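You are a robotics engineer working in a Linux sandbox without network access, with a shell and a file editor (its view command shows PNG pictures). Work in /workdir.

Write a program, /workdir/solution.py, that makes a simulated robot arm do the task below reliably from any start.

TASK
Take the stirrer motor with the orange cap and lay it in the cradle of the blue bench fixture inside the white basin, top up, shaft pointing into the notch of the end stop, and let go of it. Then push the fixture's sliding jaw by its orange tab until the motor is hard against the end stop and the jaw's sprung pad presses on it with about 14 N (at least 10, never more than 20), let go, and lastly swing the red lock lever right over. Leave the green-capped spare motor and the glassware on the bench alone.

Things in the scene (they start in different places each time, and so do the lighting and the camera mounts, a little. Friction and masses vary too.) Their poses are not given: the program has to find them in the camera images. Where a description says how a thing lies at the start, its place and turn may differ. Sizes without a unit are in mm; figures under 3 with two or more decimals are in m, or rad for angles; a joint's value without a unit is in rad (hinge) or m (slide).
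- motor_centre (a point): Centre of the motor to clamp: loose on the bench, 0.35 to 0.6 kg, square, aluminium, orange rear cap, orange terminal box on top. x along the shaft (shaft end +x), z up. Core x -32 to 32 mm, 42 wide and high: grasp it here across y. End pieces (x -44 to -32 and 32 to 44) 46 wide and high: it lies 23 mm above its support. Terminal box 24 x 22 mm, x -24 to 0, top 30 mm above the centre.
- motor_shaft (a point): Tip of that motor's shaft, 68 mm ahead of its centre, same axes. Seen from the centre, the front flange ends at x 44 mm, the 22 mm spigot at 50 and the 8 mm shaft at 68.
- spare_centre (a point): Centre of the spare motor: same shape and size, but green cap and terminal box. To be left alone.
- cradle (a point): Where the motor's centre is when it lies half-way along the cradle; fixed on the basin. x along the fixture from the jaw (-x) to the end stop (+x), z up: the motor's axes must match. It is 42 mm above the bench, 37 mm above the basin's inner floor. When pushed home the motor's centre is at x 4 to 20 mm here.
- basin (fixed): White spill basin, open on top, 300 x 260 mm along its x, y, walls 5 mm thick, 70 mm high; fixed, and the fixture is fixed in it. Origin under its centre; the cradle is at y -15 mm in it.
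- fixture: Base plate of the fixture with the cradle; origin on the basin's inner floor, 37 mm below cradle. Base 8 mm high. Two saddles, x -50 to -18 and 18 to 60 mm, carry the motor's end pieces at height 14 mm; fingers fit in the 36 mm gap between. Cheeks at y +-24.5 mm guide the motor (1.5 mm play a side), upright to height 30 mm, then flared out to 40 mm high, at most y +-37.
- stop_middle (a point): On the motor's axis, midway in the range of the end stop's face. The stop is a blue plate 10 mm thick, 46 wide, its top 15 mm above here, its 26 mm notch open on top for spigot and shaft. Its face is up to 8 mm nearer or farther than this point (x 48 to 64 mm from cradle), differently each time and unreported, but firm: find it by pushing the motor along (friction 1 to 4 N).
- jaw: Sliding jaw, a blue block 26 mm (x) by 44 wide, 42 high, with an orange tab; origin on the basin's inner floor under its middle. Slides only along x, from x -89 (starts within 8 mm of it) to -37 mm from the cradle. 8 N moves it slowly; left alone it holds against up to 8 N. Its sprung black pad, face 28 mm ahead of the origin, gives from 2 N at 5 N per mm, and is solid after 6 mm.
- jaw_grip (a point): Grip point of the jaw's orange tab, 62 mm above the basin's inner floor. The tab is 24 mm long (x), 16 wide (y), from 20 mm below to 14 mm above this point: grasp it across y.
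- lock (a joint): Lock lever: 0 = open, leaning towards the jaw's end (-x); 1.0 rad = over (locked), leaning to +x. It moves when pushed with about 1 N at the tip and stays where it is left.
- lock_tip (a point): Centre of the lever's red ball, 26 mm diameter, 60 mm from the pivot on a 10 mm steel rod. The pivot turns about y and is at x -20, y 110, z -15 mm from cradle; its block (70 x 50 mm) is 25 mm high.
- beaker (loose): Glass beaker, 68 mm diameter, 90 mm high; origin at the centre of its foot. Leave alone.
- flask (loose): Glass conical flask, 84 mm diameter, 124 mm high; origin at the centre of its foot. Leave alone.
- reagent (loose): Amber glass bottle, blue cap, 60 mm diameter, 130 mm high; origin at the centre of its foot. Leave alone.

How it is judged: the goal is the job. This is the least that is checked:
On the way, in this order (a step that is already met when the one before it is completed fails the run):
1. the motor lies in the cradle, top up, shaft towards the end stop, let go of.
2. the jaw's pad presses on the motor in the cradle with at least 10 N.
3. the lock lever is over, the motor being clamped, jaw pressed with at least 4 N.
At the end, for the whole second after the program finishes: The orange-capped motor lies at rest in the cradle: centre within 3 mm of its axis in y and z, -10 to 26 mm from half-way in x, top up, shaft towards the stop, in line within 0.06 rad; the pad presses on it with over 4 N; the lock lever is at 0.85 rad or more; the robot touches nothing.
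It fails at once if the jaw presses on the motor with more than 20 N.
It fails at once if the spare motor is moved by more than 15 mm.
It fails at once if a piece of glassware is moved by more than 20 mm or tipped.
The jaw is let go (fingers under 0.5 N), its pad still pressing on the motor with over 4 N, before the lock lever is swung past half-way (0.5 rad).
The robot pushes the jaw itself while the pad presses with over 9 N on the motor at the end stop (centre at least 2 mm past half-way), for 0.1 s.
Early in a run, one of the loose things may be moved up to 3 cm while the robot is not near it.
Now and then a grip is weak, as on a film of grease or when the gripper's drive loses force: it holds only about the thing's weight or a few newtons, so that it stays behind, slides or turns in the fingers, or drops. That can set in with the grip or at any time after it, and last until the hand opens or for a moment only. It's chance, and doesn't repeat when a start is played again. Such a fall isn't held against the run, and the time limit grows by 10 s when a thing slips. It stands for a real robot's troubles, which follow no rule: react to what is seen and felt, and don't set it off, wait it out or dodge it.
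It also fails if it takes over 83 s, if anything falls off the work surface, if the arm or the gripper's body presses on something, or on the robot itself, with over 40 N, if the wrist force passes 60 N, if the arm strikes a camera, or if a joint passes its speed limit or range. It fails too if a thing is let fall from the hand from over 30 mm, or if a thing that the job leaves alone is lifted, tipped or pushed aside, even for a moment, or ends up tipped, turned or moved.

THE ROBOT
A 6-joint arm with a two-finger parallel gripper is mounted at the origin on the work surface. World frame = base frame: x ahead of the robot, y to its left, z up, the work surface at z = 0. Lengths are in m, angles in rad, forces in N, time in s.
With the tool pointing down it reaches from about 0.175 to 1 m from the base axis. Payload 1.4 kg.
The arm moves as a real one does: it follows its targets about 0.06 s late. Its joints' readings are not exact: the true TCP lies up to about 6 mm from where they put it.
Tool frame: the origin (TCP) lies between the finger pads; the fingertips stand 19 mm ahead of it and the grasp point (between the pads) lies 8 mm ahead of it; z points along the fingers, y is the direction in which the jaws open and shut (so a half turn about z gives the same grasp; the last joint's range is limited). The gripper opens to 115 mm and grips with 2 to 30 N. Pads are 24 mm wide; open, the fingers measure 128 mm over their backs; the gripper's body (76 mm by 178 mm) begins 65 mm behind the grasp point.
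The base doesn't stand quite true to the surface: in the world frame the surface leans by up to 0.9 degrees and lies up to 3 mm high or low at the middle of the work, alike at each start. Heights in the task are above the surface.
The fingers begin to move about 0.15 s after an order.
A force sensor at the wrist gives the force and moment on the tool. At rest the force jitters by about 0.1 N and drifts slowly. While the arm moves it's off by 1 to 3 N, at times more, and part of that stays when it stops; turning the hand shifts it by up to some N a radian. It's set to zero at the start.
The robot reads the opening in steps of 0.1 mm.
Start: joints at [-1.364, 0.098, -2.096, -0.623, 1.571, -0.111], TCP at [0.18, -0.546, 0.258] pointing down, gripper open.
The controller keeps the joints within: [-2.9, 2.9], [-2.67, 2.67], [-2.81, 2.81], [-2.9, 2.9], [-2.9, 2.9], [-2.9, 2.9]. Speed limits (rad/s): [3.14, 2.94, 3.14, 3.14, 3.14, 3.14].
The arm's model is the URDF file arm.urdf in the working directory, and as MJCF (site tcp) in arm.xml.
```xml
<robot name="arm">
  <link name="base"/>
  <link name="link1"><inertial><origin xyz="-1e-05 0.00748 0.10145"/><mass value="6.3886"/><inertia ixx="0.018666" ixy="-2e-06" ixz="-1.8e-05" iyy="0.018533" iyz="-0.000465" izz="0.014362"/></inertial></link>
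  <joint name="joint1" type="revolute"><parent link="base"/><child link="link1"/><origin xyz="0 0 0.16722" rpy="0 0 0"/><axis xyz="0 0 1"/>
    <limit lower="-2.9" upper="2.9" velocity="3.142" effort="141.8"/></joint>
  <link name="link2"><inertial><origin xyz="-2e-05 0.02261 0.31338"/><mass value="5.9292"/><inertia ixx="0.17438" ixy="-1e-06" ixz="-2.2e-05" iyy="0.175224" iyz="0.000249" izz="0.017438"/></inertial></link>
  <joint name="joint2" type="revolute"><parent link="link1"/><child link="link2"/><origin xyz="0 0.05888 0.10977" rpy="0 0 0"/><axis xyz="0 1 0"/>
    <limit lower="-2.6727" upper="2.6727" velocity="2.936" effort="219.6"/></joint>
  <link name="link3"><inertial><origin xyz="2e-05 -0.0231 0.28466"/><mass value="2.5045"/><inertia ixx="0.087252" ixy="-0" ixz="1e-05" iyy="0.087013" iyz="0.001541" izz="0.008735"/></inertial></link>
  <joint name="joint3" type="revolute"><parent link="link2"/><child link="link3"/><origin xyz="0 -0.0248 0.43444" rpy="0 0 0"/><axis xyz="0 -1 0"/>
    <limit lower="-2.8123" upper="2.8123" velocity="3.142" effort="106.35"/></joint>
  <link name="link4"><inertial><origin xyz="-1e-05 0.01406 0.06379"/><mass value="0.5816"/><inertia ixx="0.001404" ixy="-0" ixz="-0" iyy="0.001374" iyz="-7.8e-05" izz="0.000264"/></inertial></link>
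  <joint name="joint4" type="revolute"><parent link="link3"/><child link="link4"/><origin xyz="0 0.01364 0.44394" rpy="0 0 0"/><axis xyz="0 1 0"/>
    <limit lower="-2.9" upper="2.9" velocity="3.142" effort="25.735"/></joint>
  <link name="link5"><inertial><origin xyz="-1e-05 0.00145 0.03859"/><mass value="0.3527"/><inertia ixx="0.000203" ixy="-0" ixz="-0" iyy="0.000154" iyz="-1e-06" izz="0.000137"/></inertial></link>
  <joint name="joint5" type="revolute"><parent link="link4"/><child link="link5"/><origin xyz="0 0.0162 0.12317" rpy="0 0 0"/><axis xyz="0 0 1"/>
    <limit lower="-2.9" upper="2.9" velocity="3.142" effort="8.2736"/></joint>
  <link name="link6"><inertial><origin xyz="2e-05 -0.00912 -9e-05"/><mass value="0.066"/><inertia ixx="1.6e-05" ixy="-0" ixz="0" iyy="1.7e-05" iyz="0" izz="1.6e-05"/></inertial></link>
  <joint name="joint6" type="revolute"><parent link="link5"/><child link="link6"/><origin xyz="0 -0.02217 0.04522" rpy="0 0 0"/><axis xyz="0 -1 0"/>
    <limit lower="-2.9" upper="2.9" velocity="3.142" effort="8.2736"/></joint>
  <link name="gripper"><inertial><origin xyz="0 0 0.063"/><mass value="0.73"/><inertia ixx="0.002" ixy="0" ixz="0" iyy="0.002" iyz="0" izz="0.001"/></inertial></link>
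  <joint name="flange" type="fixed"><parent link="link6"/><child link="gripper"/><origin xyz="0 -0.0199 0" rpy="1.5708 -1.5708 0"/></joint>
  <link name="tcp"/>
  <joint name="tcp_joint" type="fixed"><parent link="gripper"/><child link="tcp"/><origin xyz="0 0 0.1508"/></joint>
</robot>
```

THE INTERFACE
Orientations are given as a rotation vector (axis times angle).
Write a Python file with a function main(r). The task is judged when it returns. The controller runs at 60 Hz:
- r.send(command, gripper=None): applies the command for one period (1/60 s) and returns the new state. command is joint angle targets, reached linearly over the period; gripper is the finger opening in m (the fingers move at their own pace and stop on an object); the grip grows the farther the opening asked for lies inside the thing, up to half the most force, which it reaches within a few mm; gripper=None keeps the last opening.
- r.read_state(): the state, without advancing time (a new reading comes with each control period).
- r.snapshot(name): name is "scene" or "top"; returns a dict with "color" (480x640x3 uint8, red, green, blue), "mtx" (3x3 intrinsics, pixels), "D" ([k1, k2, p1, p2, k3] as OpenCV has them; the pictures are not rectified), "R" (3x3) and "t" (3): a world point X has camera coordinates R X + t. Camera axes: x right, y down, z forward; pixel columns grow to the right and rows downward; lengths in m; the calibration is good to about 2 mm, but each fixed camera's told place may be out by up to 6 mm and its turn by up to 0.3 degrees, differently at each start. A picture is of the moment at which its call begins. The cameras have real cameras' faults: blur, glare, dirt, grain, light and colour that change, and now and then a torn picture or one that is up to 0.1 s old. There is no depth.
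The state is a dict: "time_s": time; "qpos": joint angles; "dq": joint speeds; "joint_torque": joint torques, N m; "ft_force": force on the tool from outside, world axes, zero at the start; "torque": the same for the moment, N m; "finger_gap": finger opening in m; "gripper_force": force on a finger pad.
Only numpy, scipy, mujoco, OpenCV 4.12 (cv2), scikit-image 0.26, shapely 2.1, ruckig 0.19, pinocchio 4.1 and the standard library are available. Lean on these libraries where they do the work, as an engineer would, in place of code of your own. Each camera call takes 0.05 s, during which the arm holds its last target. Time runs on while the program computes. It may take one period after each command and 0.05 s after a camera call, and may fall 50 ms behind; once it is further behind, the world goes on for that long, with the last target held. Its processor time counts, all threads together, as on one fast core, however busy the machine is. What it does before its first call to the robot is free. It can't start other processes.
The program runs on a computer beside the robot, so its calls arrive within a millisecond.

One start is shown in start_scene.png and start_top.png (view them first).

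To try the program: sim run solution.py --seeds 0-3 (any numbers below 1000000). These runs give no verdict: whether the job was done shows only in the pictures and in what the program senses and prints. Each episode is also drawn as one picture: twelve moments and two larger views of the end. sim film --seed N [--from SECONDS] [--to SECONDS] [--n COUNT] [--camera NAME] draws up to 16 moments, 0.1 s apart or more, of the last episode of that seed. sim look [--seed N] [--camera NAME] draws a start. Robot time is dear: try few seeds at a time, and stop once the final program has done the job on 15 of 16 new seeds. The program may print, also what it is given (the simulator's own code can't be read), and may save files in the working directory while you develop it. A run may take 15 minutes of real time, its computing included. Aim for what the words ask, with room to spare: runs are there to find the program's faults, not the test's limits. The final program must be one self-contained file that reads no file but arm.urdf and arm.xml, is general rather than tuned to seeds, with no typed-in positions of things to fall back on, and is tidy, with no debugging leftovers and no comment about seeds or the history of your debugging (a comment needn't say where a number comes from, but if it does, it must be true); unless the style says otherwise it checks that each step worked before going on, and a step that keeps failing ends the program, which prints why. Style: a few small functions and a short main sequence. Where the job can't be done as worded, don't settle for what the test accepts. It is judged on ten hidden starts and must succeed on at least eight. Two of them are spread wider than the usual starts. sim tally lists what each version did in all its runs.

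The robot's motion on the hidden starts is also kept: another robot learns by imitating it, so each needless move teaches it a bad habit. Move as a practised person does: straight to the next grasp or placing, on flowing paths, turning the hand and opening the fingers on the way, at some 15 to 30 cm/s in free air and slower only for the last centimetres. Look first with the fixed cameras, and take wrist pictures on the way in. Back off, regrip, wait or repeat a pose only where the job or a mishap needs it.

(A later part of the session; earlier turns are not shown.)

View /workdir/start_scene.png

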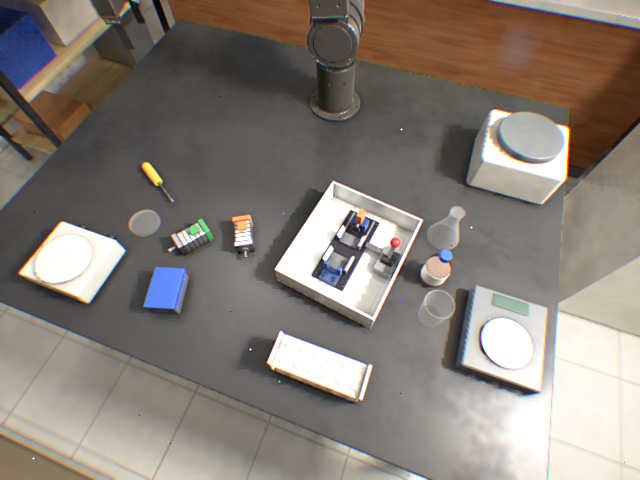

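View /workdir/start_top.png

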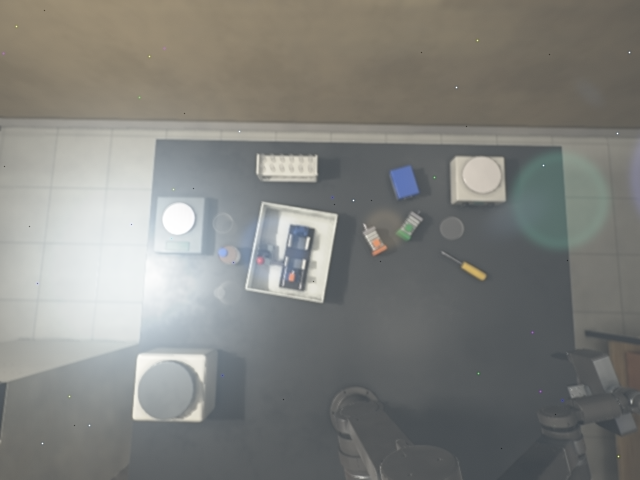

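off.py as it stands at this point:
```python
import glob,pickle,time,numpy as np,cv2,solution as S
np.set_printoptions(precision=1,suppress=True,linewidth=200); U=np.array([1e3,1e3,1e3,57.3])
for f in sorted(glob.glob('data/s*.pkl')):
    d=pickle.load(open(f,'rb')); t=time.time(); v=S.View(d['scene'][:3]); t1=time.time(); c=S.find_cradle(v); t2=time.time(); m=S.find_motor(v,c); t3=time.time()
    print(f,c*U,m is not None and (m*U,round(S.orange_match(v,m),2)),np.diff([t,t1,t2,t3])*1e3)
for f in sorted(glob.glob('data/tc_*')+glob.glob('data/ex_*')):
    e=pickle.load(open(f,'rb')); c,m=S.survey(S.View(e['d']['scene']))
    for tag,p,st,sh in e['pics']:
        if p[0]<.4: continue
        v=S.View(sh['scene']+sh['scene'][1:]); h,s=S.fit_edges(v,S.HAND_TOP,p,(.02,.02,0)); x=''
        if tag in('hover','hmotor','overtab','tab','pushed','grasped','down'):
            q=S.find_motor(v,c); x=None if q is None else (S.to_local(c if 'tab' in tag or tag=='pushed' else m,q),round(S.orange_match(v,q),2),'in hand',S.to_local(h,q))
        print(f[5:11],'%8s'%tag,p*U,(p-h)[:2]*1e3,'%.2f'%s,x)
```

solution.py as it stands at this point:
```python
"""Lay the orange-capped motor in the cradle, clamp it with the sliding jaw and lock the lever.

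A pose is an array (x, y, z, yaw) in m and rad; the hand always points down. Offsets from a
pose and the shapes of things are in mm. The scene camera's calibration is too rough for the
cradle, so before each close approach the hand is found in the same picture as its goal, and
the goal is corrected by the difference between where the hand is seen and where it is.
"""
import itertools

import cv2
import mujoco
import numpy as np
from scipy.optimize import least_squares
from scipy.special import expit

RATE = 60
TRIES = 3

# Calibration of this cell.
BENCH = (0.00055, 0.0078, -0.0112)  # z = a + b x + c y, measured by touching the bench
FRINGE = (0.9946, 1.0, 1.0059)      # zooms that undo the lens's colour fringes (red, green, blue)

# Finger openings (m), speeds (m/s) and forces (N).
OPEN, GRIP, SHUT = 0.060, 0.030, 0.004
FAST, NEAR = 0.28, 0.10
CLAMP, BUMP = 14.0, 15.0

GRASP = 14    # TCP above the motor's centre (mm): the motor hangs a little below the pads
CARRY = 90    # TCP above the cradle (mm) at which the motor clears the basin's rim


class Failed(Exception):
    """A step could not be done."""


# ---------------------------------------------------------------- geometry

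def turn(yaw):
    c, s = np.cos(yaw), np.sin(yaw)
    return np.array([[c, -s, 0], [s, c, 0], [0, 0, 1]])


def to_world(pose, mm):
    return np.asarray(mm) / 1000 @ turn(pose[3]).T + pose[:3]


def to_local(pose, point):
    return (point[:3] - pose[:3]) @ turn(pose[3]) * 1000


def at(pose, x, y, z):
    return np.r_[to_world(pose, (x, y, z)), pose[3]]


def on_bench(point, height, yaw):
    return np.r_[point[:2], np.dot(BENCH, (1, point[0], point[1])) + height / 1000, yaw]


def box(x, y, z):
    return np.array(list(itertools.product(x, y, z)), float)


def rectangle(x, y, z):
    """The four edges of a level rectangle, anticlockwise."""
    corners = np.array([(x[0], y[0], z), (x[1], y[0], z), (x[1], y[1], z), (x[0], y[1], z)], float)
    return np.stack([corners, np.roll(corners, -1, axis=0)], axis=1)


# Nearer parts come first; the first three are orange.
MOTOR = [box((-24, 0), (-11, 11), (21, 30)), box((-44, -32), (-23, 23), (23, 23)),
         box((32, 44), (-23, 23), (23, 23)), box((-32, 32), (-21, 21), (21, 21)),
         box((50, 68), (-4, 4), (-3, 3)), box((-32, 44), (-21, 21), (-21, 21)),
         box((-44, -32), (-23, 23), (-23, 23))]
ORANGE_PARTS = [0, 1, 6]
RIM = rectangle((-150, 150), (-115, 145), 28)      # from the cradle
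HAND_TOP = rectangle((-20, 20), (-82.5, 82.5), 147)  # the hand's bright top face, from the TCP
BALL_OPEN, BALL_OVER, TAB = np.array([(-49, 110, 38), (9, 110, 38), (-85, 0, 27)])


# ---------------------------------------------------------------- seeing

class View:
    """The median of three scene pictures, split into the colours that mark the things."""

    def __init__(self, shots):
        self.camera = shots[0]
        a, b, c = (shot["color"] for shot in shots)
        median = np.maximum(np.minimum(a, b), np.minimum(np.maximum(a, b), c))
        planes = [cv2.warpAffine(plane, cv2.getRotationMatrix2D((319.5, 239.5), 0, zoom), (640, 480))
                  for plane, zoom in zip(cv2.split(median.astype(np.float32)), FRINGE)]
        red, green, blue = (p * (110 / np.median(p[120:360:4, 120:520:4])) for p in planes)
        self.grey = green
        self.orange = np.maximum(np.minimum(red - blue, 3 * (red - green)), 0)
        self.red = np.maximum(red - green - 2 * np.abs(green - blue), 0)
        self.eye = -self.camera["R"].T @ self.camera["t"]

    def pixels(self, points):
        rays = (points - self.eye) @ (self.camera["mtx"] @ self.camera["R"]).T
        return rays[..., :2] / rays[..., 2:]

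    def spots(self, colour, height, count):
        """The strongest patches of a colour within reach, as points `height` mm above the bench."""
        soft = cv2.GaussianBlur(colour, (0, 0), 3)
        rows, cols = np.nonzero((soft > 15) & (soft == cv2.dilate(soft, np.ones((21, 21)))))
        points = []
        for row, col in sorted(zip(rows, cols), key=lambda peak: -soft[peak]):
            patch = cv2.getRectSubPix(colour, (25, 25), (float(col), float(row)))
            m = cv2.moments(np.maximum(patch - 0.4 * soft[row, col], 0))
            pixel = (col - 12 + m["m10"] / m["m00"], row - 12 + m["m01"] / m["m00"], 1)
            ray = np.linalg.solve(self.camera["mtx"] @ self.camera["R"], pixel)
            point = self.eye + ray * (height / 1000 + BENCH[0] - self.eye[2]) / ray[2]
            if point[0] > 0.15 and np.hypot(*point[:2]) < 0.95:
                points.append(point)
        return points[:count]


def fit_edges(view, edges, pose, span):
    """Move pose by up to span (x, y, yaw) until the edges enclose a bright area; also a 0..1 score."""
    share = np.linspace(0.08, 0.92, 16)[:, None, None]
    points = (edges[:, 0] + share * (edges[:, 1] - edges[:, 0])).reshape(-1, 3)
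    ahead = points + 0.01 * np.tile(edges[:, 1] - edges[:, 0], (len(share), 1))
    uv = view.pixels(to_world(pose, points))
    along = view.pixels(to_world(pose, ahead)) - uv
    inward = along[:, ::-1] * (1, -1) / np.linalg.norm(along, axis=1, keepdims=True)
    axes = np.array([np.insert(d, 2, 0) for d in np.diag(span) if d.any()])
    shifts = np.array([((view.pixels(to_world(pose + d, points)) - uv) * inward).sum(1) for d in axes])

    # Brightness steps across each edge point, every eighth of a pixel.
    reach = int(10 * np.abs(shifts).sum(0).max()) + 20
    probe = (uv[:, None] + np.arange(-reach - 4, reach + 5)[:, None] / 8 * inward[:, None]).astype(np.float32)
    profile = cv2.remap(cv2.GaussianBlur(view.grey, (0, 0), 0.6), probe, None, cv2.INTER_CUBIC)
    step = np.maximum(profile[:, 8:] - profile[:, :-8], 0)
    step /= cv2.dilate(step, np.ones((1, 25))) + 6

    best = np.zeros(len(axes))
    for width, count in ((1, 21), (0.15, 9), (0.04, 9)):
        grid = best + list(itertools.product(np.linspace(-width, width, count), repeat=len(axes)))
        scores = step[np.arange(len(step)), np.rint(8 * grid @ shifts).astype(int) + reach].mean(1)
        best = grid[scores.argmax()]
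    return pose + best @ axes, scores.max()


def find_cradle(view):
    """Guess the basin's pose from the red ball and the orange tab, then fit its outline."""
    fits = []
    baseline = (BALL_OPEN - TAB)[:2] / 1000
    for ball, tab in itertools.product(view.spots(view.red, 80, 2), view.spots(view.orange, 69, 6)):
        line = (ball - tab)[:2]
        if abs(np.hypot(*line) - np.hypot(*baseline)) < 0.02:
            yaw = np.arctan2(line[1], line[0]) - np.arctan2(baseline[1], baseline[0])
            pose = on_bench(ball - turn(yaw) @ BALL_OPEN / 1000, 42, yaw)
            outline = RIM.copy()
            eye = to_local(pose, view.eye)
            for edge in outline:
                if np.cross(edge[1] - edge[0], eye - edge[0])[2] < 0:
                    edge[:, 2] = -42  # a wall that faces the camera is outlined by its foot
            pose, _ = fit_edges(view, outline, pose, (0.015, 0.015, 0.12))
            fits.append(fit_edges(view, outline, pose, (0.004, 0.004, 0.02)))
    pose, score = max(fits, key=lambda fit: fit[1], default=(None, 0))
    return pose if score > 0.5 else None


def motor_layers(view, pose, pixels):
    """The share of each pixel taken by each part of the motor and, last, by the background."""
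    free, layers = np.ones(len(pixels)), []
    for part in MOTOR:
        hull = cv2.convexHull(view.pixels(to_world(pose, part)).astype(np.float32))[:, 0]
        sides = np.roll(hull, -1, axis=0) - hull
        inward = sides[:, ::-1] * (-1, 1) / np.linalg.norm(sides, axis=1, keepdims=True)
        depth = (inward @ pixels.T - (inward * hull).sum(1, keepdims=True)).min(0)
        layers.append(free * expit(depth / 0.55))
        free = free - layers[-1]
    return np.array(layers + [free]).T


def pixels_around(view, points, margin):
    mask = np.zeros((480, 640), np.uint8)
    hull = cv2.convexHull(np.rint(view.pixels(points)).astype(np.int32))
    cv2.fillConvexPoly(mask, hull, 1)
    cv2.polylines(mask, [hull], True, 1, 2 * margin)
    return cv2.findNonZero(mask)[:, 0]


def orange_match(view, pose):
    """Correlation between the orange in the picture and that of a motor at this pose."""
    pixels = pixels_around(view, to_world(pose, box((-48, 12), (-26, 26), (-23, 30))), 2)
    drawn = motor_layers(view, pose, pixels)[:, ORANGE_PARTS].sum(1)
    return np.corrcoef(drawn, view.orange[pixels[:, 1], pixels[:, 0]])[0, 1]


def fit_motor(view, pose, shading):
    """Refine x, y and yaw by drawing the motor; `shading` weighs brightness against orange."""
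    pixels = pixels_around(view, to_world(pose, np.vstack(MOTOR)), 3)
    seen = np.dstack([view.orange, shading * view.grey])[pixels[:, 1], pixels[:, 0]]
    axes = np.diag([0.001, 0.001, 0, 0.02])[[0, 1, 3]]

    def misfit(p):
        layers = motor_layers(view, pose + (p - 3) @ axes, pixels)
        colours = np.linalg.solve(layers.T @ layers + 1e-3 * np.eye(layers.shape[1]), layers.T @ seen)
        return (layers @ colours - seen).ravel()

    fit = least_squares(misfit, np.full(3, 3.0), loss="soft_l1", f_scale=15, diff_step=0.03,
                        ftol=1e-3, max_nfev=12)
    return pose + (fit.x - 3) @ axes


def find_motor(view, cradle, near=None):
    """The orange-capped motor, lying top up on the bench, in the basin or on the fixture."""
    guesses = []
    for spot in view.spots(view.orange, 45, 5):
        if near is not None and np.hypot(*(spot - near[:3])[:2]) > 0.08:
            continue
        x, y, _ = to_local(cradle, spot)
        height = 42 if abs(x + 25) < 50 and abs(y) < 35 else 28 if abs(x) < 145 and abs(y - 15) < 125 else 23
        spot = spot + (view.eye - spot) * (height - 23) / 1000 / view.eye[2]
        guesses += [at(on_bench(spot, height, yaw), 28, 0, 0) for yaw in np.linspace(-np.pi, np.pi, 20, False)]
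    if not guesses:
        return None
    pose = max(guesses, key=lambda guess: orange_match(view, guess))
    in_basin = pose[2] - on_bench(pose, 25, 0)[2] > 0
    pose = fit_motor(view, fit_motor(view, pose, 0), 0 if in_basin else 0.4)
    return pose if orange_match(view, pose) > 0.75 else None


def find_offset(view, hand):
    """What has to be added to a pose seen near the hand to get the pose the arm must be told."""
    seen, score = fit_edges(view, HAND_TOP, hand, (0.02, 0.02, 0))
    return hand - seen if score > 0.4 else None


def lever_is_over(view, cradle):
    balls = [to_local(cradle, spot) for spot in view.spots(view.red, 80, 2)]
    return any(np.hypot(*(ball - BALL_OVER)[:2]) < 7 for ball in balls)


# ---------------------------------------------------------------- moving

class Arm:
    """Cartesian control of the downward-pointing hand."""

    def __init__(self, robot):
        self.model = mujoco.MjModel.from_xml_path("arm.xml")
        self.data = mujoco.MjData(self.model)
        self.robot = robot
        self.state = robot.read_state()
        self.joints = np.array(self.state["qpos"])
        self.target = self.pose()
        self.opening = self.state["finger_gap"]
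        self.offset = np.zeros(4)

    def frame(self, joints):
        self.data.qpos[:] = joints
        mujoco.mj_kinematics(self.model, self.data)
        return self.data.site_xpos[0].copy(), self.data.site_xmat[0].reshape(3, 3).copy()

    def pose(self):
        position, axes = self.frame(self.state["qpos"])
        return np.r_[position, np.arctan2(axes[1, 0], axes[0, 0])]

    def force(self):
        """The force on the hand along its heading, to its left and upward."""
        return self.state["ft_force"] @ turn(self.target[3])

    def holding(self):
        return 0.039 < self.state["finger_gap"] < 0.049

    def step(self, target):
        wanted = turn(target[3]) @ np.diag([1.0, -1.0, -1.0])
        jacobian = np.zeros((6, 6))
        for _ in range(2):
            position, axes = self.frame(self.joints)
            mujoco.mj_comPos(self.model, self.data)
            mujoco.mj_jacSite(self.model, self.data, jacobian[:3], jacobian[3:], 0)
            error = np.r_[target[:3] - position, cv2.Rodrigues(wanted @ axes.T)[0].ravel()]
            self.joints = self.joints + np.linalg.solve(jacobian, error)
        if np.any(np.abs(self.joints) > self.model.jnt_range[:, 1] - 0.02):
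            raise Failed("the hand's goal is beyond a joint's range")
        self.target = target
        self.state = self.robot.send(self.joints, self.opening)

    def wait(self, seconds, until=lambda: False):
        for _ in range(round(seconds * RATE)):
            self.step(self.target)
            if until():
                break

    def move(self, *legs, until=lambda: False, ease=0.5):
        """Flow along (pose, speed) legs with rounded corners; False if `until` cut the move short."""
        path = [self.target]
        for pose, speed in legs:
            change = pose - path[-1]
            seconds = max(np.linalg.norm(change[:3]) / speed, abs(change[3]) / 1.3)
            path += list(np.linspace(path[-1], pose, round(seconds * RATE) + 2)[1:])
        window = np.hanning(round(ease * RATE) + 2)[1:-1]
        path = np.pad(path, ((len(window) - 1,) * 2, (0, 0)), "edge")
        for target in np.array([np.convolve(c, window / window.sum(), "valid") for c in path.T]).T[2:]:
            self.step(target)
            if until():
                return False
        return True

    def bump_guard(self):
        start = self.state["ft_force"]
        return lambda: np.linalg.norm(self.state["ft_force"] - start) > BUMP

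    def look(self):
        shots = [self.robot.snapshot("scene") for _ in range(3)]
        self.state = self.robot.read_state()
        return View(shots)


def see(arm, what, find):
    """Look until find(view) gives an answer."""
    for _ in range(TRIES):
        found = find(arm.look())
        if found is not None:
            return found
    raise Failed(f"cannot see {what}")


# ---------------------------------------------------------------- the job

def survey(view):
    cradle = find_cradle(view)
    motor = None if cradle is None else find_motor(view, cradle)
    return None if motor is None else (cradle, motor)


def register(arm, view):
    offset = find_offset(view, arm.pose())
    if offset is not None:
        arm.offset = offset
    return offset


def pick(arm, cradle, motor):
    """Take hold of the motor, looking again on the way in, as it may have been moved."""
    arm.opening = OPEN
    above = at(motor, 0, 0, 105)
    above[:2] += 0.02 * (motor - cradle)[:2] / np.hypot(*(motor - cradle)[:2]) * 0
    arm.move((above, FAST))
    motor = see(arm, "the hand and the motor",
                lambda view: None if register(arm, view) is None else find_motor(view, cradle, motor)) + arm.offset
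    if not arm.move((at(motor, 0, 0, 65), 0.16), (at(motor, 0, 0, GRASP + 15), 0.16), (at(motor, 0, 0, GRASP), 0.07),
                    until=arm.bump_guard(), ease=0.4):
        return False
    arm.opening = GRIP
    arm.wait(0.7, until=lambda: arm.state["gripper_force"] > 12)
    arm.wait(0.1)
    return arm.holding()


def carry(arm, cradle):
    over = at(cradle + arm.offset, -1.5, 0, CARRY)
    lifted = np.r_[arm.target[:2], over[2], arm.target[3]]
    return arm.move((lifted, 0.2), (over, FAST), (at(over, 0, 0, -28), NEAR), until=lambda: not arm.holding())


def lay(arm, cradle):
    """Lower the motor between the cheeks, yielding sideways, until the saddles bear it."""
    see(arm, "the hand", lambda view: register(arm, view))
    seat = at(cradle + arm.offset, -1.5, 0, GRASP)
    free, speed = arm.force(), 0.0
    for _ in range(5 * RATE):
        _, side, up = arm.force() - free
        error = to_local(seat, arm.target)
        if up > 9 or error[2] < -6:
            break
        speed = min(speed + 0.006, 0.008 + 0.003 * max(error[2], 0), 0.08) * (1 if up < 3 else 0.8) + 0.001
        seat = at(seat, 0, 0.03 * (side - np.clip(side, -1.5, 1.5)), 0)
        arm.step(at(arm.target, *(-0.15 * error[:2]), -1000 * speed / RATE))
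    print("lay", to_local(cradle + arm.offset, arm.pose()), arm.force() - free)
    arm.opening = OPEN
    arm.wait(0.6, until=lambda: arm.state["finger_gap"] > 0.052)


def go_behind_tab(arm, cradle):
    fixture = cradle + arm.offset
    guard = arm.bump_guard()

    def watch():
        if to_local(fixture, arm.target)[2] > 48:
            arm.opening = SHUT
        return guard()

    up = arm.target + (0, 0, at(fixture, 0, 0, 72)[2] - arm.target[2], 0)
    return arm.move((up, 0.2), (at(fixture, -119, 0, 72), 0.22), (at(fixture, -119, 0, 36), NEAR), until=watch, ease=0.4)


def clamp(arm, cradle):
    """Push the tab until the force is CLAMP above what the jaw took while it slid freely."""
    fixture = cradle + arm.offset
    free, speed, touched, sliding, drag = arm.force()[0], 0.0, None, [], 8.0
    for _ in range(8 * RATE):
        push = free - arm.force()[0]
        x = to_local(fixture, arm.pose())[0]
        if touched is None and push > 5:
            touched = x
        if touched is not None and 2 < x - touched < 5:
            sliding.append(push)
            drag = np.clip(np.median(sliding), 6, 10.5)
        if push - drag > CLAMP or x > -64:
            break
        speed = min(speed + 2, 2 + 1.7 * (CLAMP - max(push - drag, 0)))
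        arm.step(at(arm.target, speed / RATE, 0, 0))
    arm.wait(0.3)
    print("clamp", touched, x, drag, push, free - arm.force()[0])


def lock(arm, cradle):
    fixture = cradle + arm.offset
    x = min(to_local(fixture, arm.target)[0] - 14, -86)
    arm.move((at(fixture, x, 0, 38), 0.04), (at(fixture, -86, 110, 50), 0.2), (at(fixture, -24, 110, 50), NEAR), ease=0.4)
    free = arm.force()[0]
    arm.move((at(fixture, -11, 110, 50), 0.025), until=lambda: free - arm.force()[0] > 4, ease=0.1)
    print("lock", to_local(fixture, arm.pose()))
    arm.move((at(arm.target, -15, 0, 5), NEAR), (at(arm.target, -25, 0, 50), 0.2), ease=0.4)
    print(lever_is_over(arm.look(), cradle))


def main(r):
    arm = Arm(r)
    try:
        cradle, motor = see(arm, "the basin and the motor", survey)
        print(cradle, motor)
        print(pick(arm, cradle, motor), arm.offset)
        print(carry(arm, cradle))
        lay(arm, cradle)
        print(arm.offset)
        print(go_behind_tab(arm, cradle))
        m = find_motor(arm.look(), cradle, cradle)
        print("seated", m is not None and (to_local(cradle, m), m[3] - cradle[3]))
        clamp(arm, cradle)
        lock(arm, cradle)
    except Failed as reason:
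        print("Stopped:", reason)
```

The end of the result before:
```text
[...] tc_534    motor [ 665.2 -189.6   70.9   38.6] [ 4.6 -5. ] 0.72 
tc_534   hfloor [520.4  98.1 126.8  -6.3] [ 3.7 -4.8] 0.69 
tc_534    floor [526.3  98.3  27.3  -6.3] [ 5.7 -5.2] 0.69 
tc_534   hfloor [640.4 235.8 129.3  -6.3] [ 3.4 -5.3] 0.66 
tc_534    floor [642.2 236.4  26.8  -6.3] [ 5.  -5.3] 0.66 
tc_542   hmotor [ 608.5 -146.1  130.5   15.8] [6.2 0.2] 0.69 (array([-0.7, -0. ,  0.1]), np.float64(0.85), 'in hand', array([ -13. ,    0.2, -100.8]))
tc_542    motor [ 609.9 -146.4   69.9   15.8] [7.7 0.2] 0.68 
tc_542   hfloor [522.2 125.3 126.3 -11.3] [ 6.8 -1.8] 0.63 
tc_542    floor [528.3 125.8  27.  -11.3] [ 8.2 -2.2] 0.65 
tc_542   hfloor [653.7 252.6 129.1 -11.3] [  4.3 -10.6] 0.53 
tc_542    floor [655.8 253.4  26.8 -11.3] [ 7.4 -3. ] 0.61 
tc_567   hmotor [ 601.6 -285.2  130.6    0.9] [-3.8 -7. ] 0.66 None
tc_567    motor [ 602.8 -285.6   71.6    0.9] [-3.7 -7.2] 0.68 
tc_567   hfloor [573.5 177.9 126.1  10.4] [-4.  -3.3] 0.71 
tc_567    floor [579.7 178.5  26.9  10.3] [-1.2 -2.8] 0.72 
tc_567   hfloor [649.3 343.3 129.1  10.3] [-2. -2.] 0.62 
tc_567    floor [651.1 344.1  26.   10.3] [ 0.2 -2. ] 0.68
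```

```bash
cd /workdir; cat > dv.py <<'E'
import numpy as np,cv2,solution as S
def crop(shot,v,c,R=40,k=6,shapes=()):
    u=v.pixels(c[:3]).round(); im=cv2.resize(cv2.getRectSubPix(shot['color'],(2*R+1,2*R+1),tuple(map(float,u))),None,fx=k,fy=k,interpolation=cv2.INTER_CUBIC)[...,::-1].copy()
    for pose,parts in shapes:
        for p in parts:
            uv=(v.pixels(S.to_world(pose,p.reshape(-1,3)))-u+R+.5)*k-.5; cv2.polylines(im,[cv2.convexHull((uv*16).astype('i4'))],True,(0,255,0),1,cv2.LINE_AA,4)
    return im
def sheet(ims,n,f='z.png'):
    ims=list(ims)+[ims[0]*0]*(-len(ims)%n); cv2.imwrite(f,np.vstack([np.hstack(ims[k:k+n]) for k in range(0,len(ims),n)]))
E
cat > t.py <<'E'
from dv import *
import pickle
ims=[]
for f,i in(('tc_542',8),('tc_567',0),('tc_513',0)):
    tag,p,st,sh=pickle.load(open(f'data/{f}.pkl','rb'))['pics'][i]; v=S.View(sh['scene']+sh['scene'][1:]); h,s=S.fit_edges(v,S.HAND_TOP,p,(.02,.02,0))
    ims.append(crop(sh['scene'][1],v,p+[0,0,.05,0],65,5,[(h,[S.HAND_TOP])]))
sheet(ims,3)
E
python t.py
```

View /workdir/z.png

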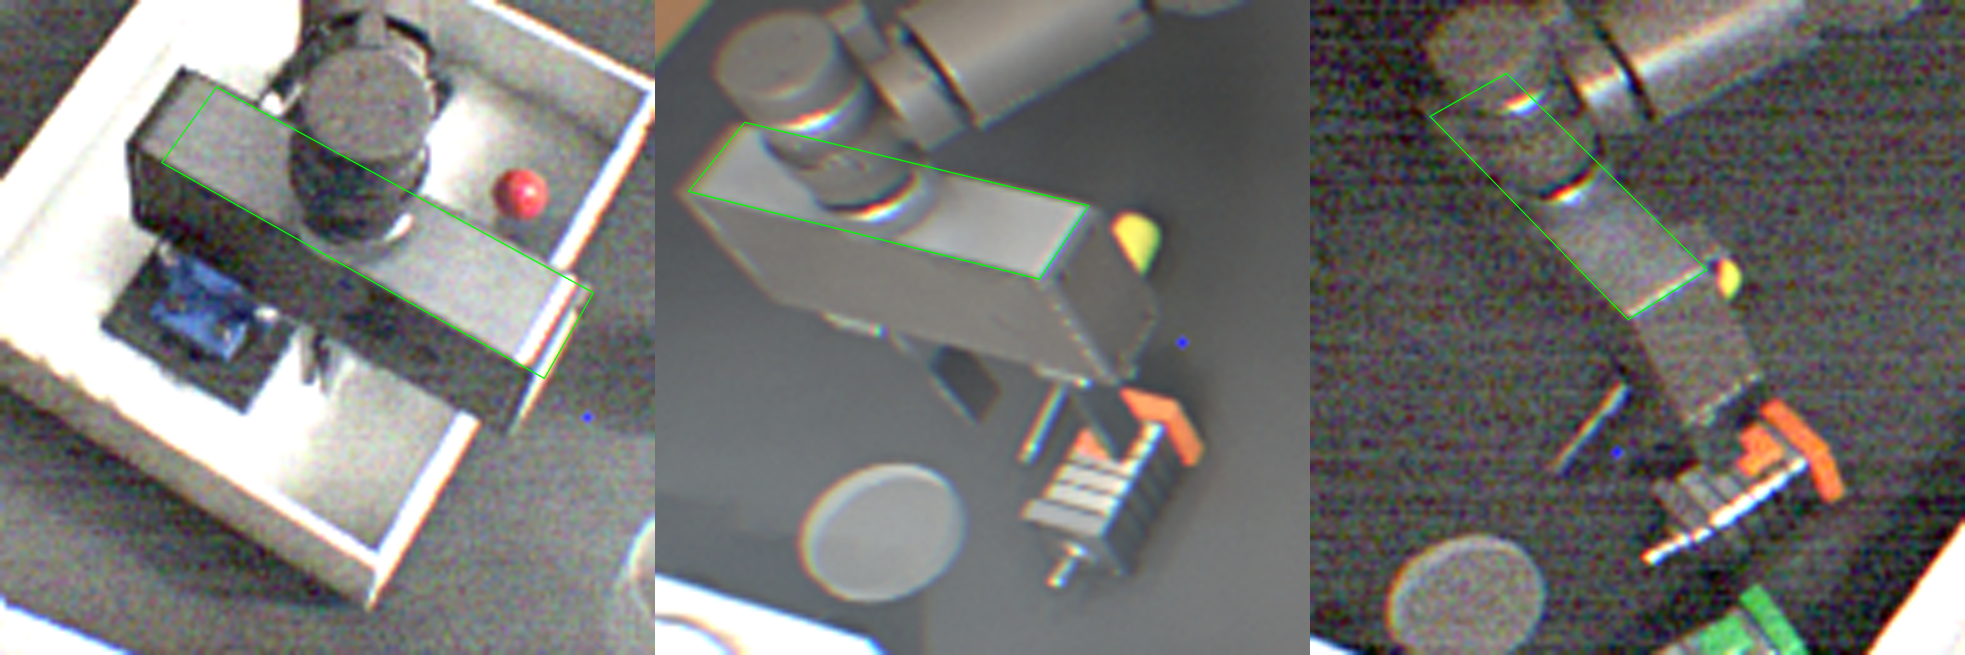

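```bash
cd /workdir; python - <<'E'
s=open('solution.py').read()
def rep(a,b):
    global s
    assert s.count(a)==1,a
    s=s.replace(a,b)
def cut(a,b,new):
    global s
    i=s.index(a); j=s.index(b,i); s=s[:i]+new+s[j:]
cut('def rectangle','# Nearer parts','')
cut('RIM = ','BALL_OPEN','''BASIN = box((-150, 150), (-115, 145), (-42, 28))        # from the cradle
HAND = box((-20.5, 20.5), (-89, 89), (75, 147))         # the hand's body as it looks, from the TCP
HAND_TOP = box((-20, 20), (-82.5, 82.5), (147,))        # its bright top face
''')
cut('def fit_edges','    axes = np.array([np.insert','''def outline(view, shape, pose):
    """The corners of a convex shape that outline it in the picture, in order."""
    uv = view.pixels(to_world(pose, shape)).astype(np.float32)
    return shape[cv2.convexHull(uv, returnPoints=False)[:, 0]]


def inward_normals(sides):
    return sides[:, ::-1] * (-1, 1) / np.linalg.norm(sides, axis=1, keepdims=True)


def fit_edges(view, pose, span, bright, other=None):
    """Move pose by up to span (x, y, yaw) until the shapes' outlines lie on edges; also a 0..1 score.

    The shape `bright` is lighter than what surrounds it; `other` may be lighter or darker.
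    """
    points, inward, signed = [], [], []
    for shape in [bright] if other is None else [bright, other]:
        corners = outline(view, shape, pose)
        for a, b in zip(corners, np.roll(corners, -1, axis=0)):
            side = np.diff(view.pixels(to_world(pose, [a, b])), axis=0)
            count = int(np.clip(np.linalg.norm(side), 1, 20))
            points += list(np.linspace(a, b, count + 2)[1:-1])
            inward += list(inward_normals(side)) * count
            signed += [[shape is bright]] * count
    uv, inward = view.pixels(to_world(pose, points)), np.array(inward)
''')
rep("step = np.maximum(profile[:, 8:] - profile[:, :-8], 0)","step = profile[:, 8:] - profile[:, :-8]\n    step = np.where(signed, np.maximum(step, 0), 0.6 * np.abs(step))")
rep("step /= cv2.dilate(step, np.ones((1, 25))) + 6","step /= cv2.dilate(step, np.ones((1, 17))) + 8")
cut('            outline = RIM.copy()','    pose, score = max','''            pose, _ = fit_edges(view, pose, (0.015, 0.015, 0.12), BASIN)
            fits.append(fit_edges(view, pose, (0.004, 0.004, 0.02), BASIN))
''')
cut("        hull = cv2.convexHull(view.pixels(to_world(pose, part))","        depth =",'''        hull = cv2.convexHull(view.pixels(to_world(pose, part)).astype(np.float32))[:, 0]
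        inward = inward_normals(np.roll(hull, -1, axis=0) - hull)
''')
rep("fit_edges(view, HAND_TOP, hand, (0.02, 0.02, 0))","fit_edges(view, hand, (0.02, 0.02, 0), HAND_TOP, HAND)")
rep("        self.orange = np.maximum(np.minimum(red - blue, 3 * (red - green)), 0)\n","        self.warm = np.maximum(red - blue, 0)\n        self.orange = np.clip(3 * (red - green), 0, self.warm)\n")
rep("view.orange[pixels[:, 1]","view.warm[pixels[:, 1]")
rep("np.dstack([view.orange,","np.dstack([view.warm,")
open('solution.py','w').write(s)
E
sed -i 's/S.fit_edges(v,S.HAND_TOP,p,(.02,.02,0))/S.fit_edges(v,p,(.02,.02,0),S.HAND_TOP,S.HAND)/' off.py t.py; OMP_NUM_THREADS=1 python off.py | cut -c1-150
cat > t2.py <<'E'
import glob,pickle,numpy as np,solution as S
D=[]
for f in sorted(glob.glob('data/tc_*')+glob.glob('data/ex_*')):
    for tag,p,st,sh in pickle.load(open(f,'rb'))['pics']:
        if p[0]>.4: D.append((S.View(sh['scene']+sh['scene'][1:]),p))
def sc(w=20.5,y=89,zb=75,tw=20,ty=82.5,zt=147): return round(float(np.mean([S.fit_edges(v,p,(.02,.02,0),S.box((-tw,tw),(-ty,ty),(147,)),S.box((-w,w),(-y,y),(zb,zt)))[1] for v,p in D])),3)
for k,vs in dict(w=(19.5,20,20.5,21,22),y=(87,88,89,90),zb=(72,74,75,76,78),tw=(19.5,20,20.5),ty=(82,82.5,83)).items(): print(k,[(v,sc(**{k:v})) for v in vs])
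E
OMP_NUM_THREADS=1 python t2.py
```

```text
data/s0.pkl [537.4 193.4  44.6 -11.4] (array([ 590.3, -149.4,   29.7,   16.2]), np.float64(0.96)) [12.6 54.  88. ]
data/s1.pkl [570.4 243.   44.3  10.3] (array([ 592.9, -284.2,   31.2,    1.1]), np.float64(0.97)) [ 7.5 35.9 83.9]
data/s10.pkl [569.8 118.   45.7  -8.3] (array([ 601.1, -247.8,   30.9,   16.7]), np.float64(0.97)) [ 5.3 38.5 84.8]
data/s11.pkl [467.3 232.2  43.6 -10.8] (array([ 432.3, -159.7,   28.4,    1.9]), np.float64(0.96)) [ 6.1 39.3 95.6]
data/s2.pkl [579.1 171.6  45.2  -9.4] (array([ 567.8, -269. ,   30.6,  -40.7]), np.float64(0.95)) [  9.5  48.8 105.7]
data/s3.pkl [551.1  13.9  46.7   1.9] (array([ 630.1, -155.7,   30.1,    8.5]), np.float64(0.93)) [ 5.7 37.5 83.8]
data/s4.pkl [585.7 194.9  45.   -9.7] (array([ 612.7, -268.5,   31.1,  -24.4]), np.float64(0.96)) [ 5.9 35.3 93.3]
data/s5.pkl [515.   18.9  46.4  -4.9] (array([ 541.1, -241.4,   30.2,  -23.8]), np.float64(0.98)) [ 5.7 69.8 87.6]
data/s6.pkl [512.3 187.7  44.5  -2.7] (array([589.2, -88.5,  29.1,  23.1]), np.float64(0.96)) [ 6.5 37.8 85.2]
data/s7.pkl [533.7 169.9  44.8  -6.6] (array([ 652.3, -193.8,   30.8,   38.6]), np.float64(0.96)) [ 5.6 35.4 86.1]
data/s8.pkl [540.1 149.9  45.1   6.3] (array([551.4, -60.3,  28.3,   2.6]), np.float64(0.92)) [ 6.1 34.5 88.3]
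data/s9.pkl [603.2 128.6  45.8   6.2] (array([ 554.7, -243.2,   30.6,   38.6]), np.float64(0.96)) [ 5.9 32.8 80.3]
ex_534    hover [ 651.2 -198.9  133.2   38.6] [ 4.4 -4.3] 0.53 (array([ 0., -0., -0.]), np.float64(0.96), 'in hand', array([   4.8,   -2.8, -102.4]))
ex_534     down [ 652.3 -199.4   31.6   38.6] [ 4.6 -4.9] 0.55 None
ex_534  grasped [ 652.5 -199.4   31.9   38.6] [ 4.6 -5.3] 0.55 None
ex_534   lifted [ 651.9 -199.2  147.3   38.6] [ 3.4 -5.5] 0.54 
ex_534    above [533.  168.2  88.1  -6.3] [ 5.2 -3.8] 0.54 
ex_534   placed [534.7 166.7  60.8  -6.4] [ 6.2 -4.5] 0.52 
ex_608    hover [ 555.3 -249.3  133.5   37.9] [ 2.2 -6.8] 0.59 (array([19.6, -5.6,  0.1]), np.float64(0.96), 'in hand', array([  20.5,   -6.9, -102.8]
ex_608     down [ 556.  -249.5   31.7   38. ] [ 2.4 -7.8] 0.55 (array([21. , -5.5,  0. ]), np.float64(0.96), 'in hand', array([21. , -7.2, -1.1]))
ex_608  grasped [ 556.2 -249.6   32.    38. ] [ 2.3 -7.8] 0.54 (array([19.2,  3.5,  0. ]), np.float64(0.86), 'in hand', array([18.9,  1.9, -1.4]))
ex_608   lifted [ 555.4 -249.1  147.1   38. ] [ 1.2 -7.6] 0.56 
ex_608    above [607.2 127.   87.6   6.2] [ 4.  -5.6] 0.59 
ex_608   placed [610.9 125.   58.    6.2] [ 5.  -6.8] 0.59 
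ex_608  overtab [521.3 118.  117.8   6.3] [ 4.3 -5. ] 0.65 (array([12.9, -1.1, -0.1]), np.float64(0.9), 'in hand', array([ 99.4,  -5.1, -72.1]))
ex_608      tab [522.8 111.7  77.6   5.9] [ 4.8 -7.1] 0.67 (array([13. , -1.1, -0.1]), np.float64(0.9), 'in hand', array([ 98.8,  -0.1, -31.9]))
ex_608   pushed [569.3 116.7  73.5   5.9] [ 2.2 -7.2] 0.62 (array([18.5, -2.7, -0.1]), np.float64(0.9), 'in hand', array([ 55. ,  -1.6, -27.7]))
tc_513   hmotor [ 551.3 -249.1  130.7  -24.5] [-1.2  0. ] 0.41 (array([ 0.2,  0.7, -0.1]), np.float64(0.92), 'in hand', array([ -13.5,    2.9, -100.5]
tc_513    motor [ 552.5 -249.6   70.8  -24.4] [-1.6 -1.3] 0.43 
tc_513   hfloor [501.3 -48.5 127.1  -5. ] [-0.2  1.3] 0.59 
tc_513    floor [506.7 -49.8  28.7  -5. ] [0.9 0.2] 0.52 
tc_513   hfloor [617.7  90.5 129.3  -5. ] [ 0.6 -0.5] 0.63 
tc_513    floor [619.4  91.   28.1  -5. ] [ 1.7 -0.8] 0.59 
tc_534   hmotor [ 663.7 -189.   130.4   38.6] [ 4.4 -4.3] 0.55 (array([ 0., -0., -0.]), np.float64(0.96), 'in hand', array([-11.2,  -2.9, -99.5]))
tc_534    motor [ 665.2 -189.6   70.9   38.6] [ 4.6 -5.3] 0.60 
tc_534   hfloor [520.4  98.1 126.8  -6.3] [ 3.4 -4. ] 0.55 
tc_534    floor [526.3  98.3  27.3  -6.3] [ 5.7 -4.5] 0.58 
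tc_534   hfloor [640.4 235.8 129.3  -6.3] [ 4.  -4.8] 0.62 
tc_534    floor [642.2 236.4  26.8  -6.3] [ 5.  -4.3] 0.59 
tc_542   hmotor [ 608.5 -146.1  130.5   15.8] [6.2 0. ] 0.50 (array([-0.7, -0.1,  0.1]), np.float64(0.84), 'in hand', array([ -13. ,   -0. , -100.8]))
tc_542    motor [ 609.9 -146.4   69.9   15.8] [ 6.9 -0.2] 0.56 
tc_542   hfloor [522.2 125.3 126.3 -11.3] [ 6.3 -1.2] 0.49 
tc_542    floor [528.3 125.8  27.  -11.3] [ 8.5 -0.2] 0.52 
tc_542   hfloor [653.7 252.6 129.1 -11.3] [ 6.5 -2.2] 0.58 
tc_542    floor [655.8 253.4  26.8 -11.3] [ 7.7 -2.7] 0.55 
tc_567   hmotor [ 601.6 -285.2  130.6    0.9] [-4.4 -7.2] 0.51 None
tc_567    motor [ 602.8 -285.6   71.6    0.9] [-4.  -7.5] 0.48 
tc_567   hfloor [573.5 177.9 126.1  10.4] [-3.8 -3. ] 0.63 
tc_567    floor [579.7 178.5  26.9  10.3] [-1.2 -2.8] 0.57 
tc_567   hfloor [649.3 343.3 129.1  10.3] [-1.7 -1.8] 0.54 
tc_567    floor [651.1 344.1  26.   10.3] [-0.2 -2. ] 0.59 
w [(19.5, 0.545), (20, 0.555), (20.5, 0.559), (21, 0.556), (22, 0.538)]
y [(87, 0.511), (88, 0.536), (89, 0.559), (90, 0.548)]
zb [(72, 0.549), (74, 0.558), (75, 0.559), (76, 0.555), (78, 0.543)]
tw [(19.5, 0.558), (20, 0.559), (20.5, 0.554)]
ty [(82, 0.56), (82.5, 0.559), (83, 0.551)]
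```

```bash
cd /workdir; cat > ed.py <<'E'
s=open('solution.py').read()
def rep(a,b):
    global s
    assert s.count(a)==1,a
    s=s.replace(a,b)
def cut(a,b,new):
    global s
    i=s.index(a); j=s.index(b,i) if b else len(s); s=s[:i]+new+s[j:]
def save(): open('solution.py','w').write(s)
E
python - <<'E'
from ed import *
rep("    above[:2] += 0.02 * (motor - cradle)[:2] / np.hypot(*(motor - cradle)[:2]) * 0\n","    away = (motor[:3] - arm.view.eye)[:2]\n    above[:2] += 0.04 * away / np.hypot(*away)  # out of the camera's line of sight\n")
rep("        return View(shots)","        self.view = View(shots)\n        return self.view")
rep("        self.offset = np.zeros(4)\n","        self.offset = np.zeros(4)\n        self.view = None\n")
rep('''    def pose(self):
        position, axes = self.frame(self.state["qpos"])
        return np.r_[position, np.arctan2(axes[1, 0], axes[0, 0])]
''','''    def pose(self, anchor=0.0):
        """The measured pose, a slight tilt taken out about the point `anchor` m above the TCP."""
        position, axes = self.frame(self.state["qpos"])
        position -= anchor * (axes[:, 2] + (0, 0, 1))
        return np.r_[position, np.arctan2(axes[1, 0], axes[0, 0])]
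''')
rep("find_offset(view, arm.pose())","find_offset(view, arm.pose(anchor=0.13))")
rep("return hand - seen if score > 0.4","return hand - seen if score > 0.33")
save()
E
cat > dev.py <<'E'
import pickle,numpy as np,sys,types
S=types.ModuleType('S'); exec(compile(open('solution.py').read(),'solution.py','exec'),S.__dict__)
np.set_printoptions(precision=4,suppress=True,linewidth=200)
def main(r):
    log=[];pics=[];info={}
    step,look=S.Arm.step,S.Arm.look
    def tag():
        f=sys._getframe(2)
        while f.f_code.co_name in('move','wait','see','<lambda>'): f=f.f_back
        return f.f_code.co_name
    def st(a,t):
        step(a,t); s=a.state; log.append((tag(),np.r_[s['time_s'],t,a.pose(),s['ft_force'],s['torque'],s['finger_gap'],s['gripper_force']],a.offset))
    class R:
        send=staticmethod(r.send); read_state=staticmethod(r.read_state); shots=[]
        def snapshot(s,n): x=r.snapshot(n); s.shots.append(x); return x
    p=R()
    def lk(a):
        v=look(a); pics.append((tag(),a.state['time_s'],a.pose(.13),p.shots[-3:])); return v
    S.Arm.step,S.Arm.look=st,lk
    try: S.main(p)
    finally:
        c=S.find_cradle(S.View(pics[0][3])); f='data/r_%d_%d.pkl'%(c[0]*1e3,abs(c[1])*1e3); print(f,'t=%.1f'%log[-1][1][0]); pickle.dump(dict(log=log,pics=pics,cradle=c),open(f,'wb'))
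E
cat > sh.py <<'E'
import sys,pickle
from dv import *
np.set_printoptions(precision=1,suppress=True,linewidth=200)
e=pickle.load(open(sys.argv[1],'rb'));c=e['cradle'];n=int(sys.argv[2]);tags=sys.argv[3:]
for i,(t,l,o) in enumerate(e['log']):
    if i%n==0 and(not tags or t in tags): R=S.turn(l[4]);print(t,'%.2f'%l[0],S.to_local(c+o,l[1:4]),S.to_local(c+o,l[5:8]),l[9:12]@R,l[12:15]@R*100,'%.1f %.1f'%(l[15]*1e3,l[16]))
ims=[]
for t,tm,p,sh in e['pics'][1:]:
    v=S.View(sh); h,s=S.fit_edges(v,p,(.02,.02,0),S.HAND_TOP,S.HAND); m=S.find_motor(v,c)
    im=crop(sh[1],v,p+[0,0,.02,0],70,3.5,[(h,[S.HAND_TOP])]+([(m,S.MOTOR[:3])] if m is not None else [])); cv2.putText(im,'%s %.1f %.2f'%(t,tm,s),(5,20),0,.7,(0,255,255),2); ims.append(im)
sheet(ims,4)
E
sim run dev.py --seeds 7,9,3
```

```text
seed 7: ran (17.71 s, 0.23 s of it while the program computed)
  peaks (forces smoothed over 0.04 s; joint_speed as a share of its limit): {'wrist_N': 33.86, 'joint_speed': 0.33}
  printed:
    [ 0.5338  0.1701  0.0448 -0.1149] [ 0.6523 -0.1938  0.0308  0.6737]
    True [ 0.0032 -0.0062  0.      0.    ]
    True
    lay [-0.5748 -0.091  14.5055] [-2.5279 -4.8519  9.0242]
    [ 0.0046 -0.004   0.      0.    ]
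    True
    seated (array([-3.3005,  1.0574, -0.3439]), np.float64(0.0051319011120312535))
    clamp -107.46856174264094 -80.62232939349252 9.552524023166772 23.852981701452958 23.93988574513147
    lock [-14.0186 110.0285  49.6962]
    True
    data/r_533_170.pkl t=16.2
seed 9: ran (16.68 s, 0.22 s of it while the program computed)
  peaks (forces smoothed over 0.04 s; joint_speed as a share of its limit): {'wrist_N': 32.99, 'joint_speed': 0.28}
  printed:
    [0.6033 0.1286 0.0458 0.108 ] [ 0.5547 -0.2432  0.0306  0.675 ]
    True [ 0.0006 -0.0089  0.      0.    ]
    True
    lay [-1.5734 -0.9137 29.7172] [-3.0134 -6.8443  9.8346]
    [ 0.0034 -0.0053  0.      0.    ]
    True
    seated False
    clamp -104.56314740318923 -75.48430694180703 9.298344153802656 23.52098619820852 23.65561091273272
    lock [-14.8496 110.1202  49.7212]
    True
    data/r_603_128.pkl t=15.2
seed 3: ran (17.32 s, 0.25 s of it while the program computed)
  peaks (forces smoothed over 0.04 s; joint_speed as a share of its limit): {'wrist_N': 33.1, 'joint_speed': 0.19}
  printed:
    [0.551  0.0141 0.0467 0.0343] [ 0.6301 -0.1557  0.03    0.1482]
    True [-0.0018 -0.0055  0.      0.    ]
    True
    lay [-0.2067 -0.17   14.0211] [-1.8454 -0.1826  9.1505]
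    [-0.0014 -0.0046  0.      0.    ]
    True
    seated (array([-1.3495, -0.2341, -0.2866]), np.float64(-0.009741721599720088))
    clamp -106.22476399352564 -79.0305471147521 9.519219441449831 23.613130410411443 23.841731293352606
    lock [-13.5705 110.0348  49.7002]
    True
    data/r_550_14.pkl t=15.8
seed 3 drawn, picture: /workdir/pics/film_21_3.png
seed 7 drawn, picture: /workdir/pics/film_21_7.png
seed 9 drawn, picture: /workdir/pics/film_21_9.png
3 run
```

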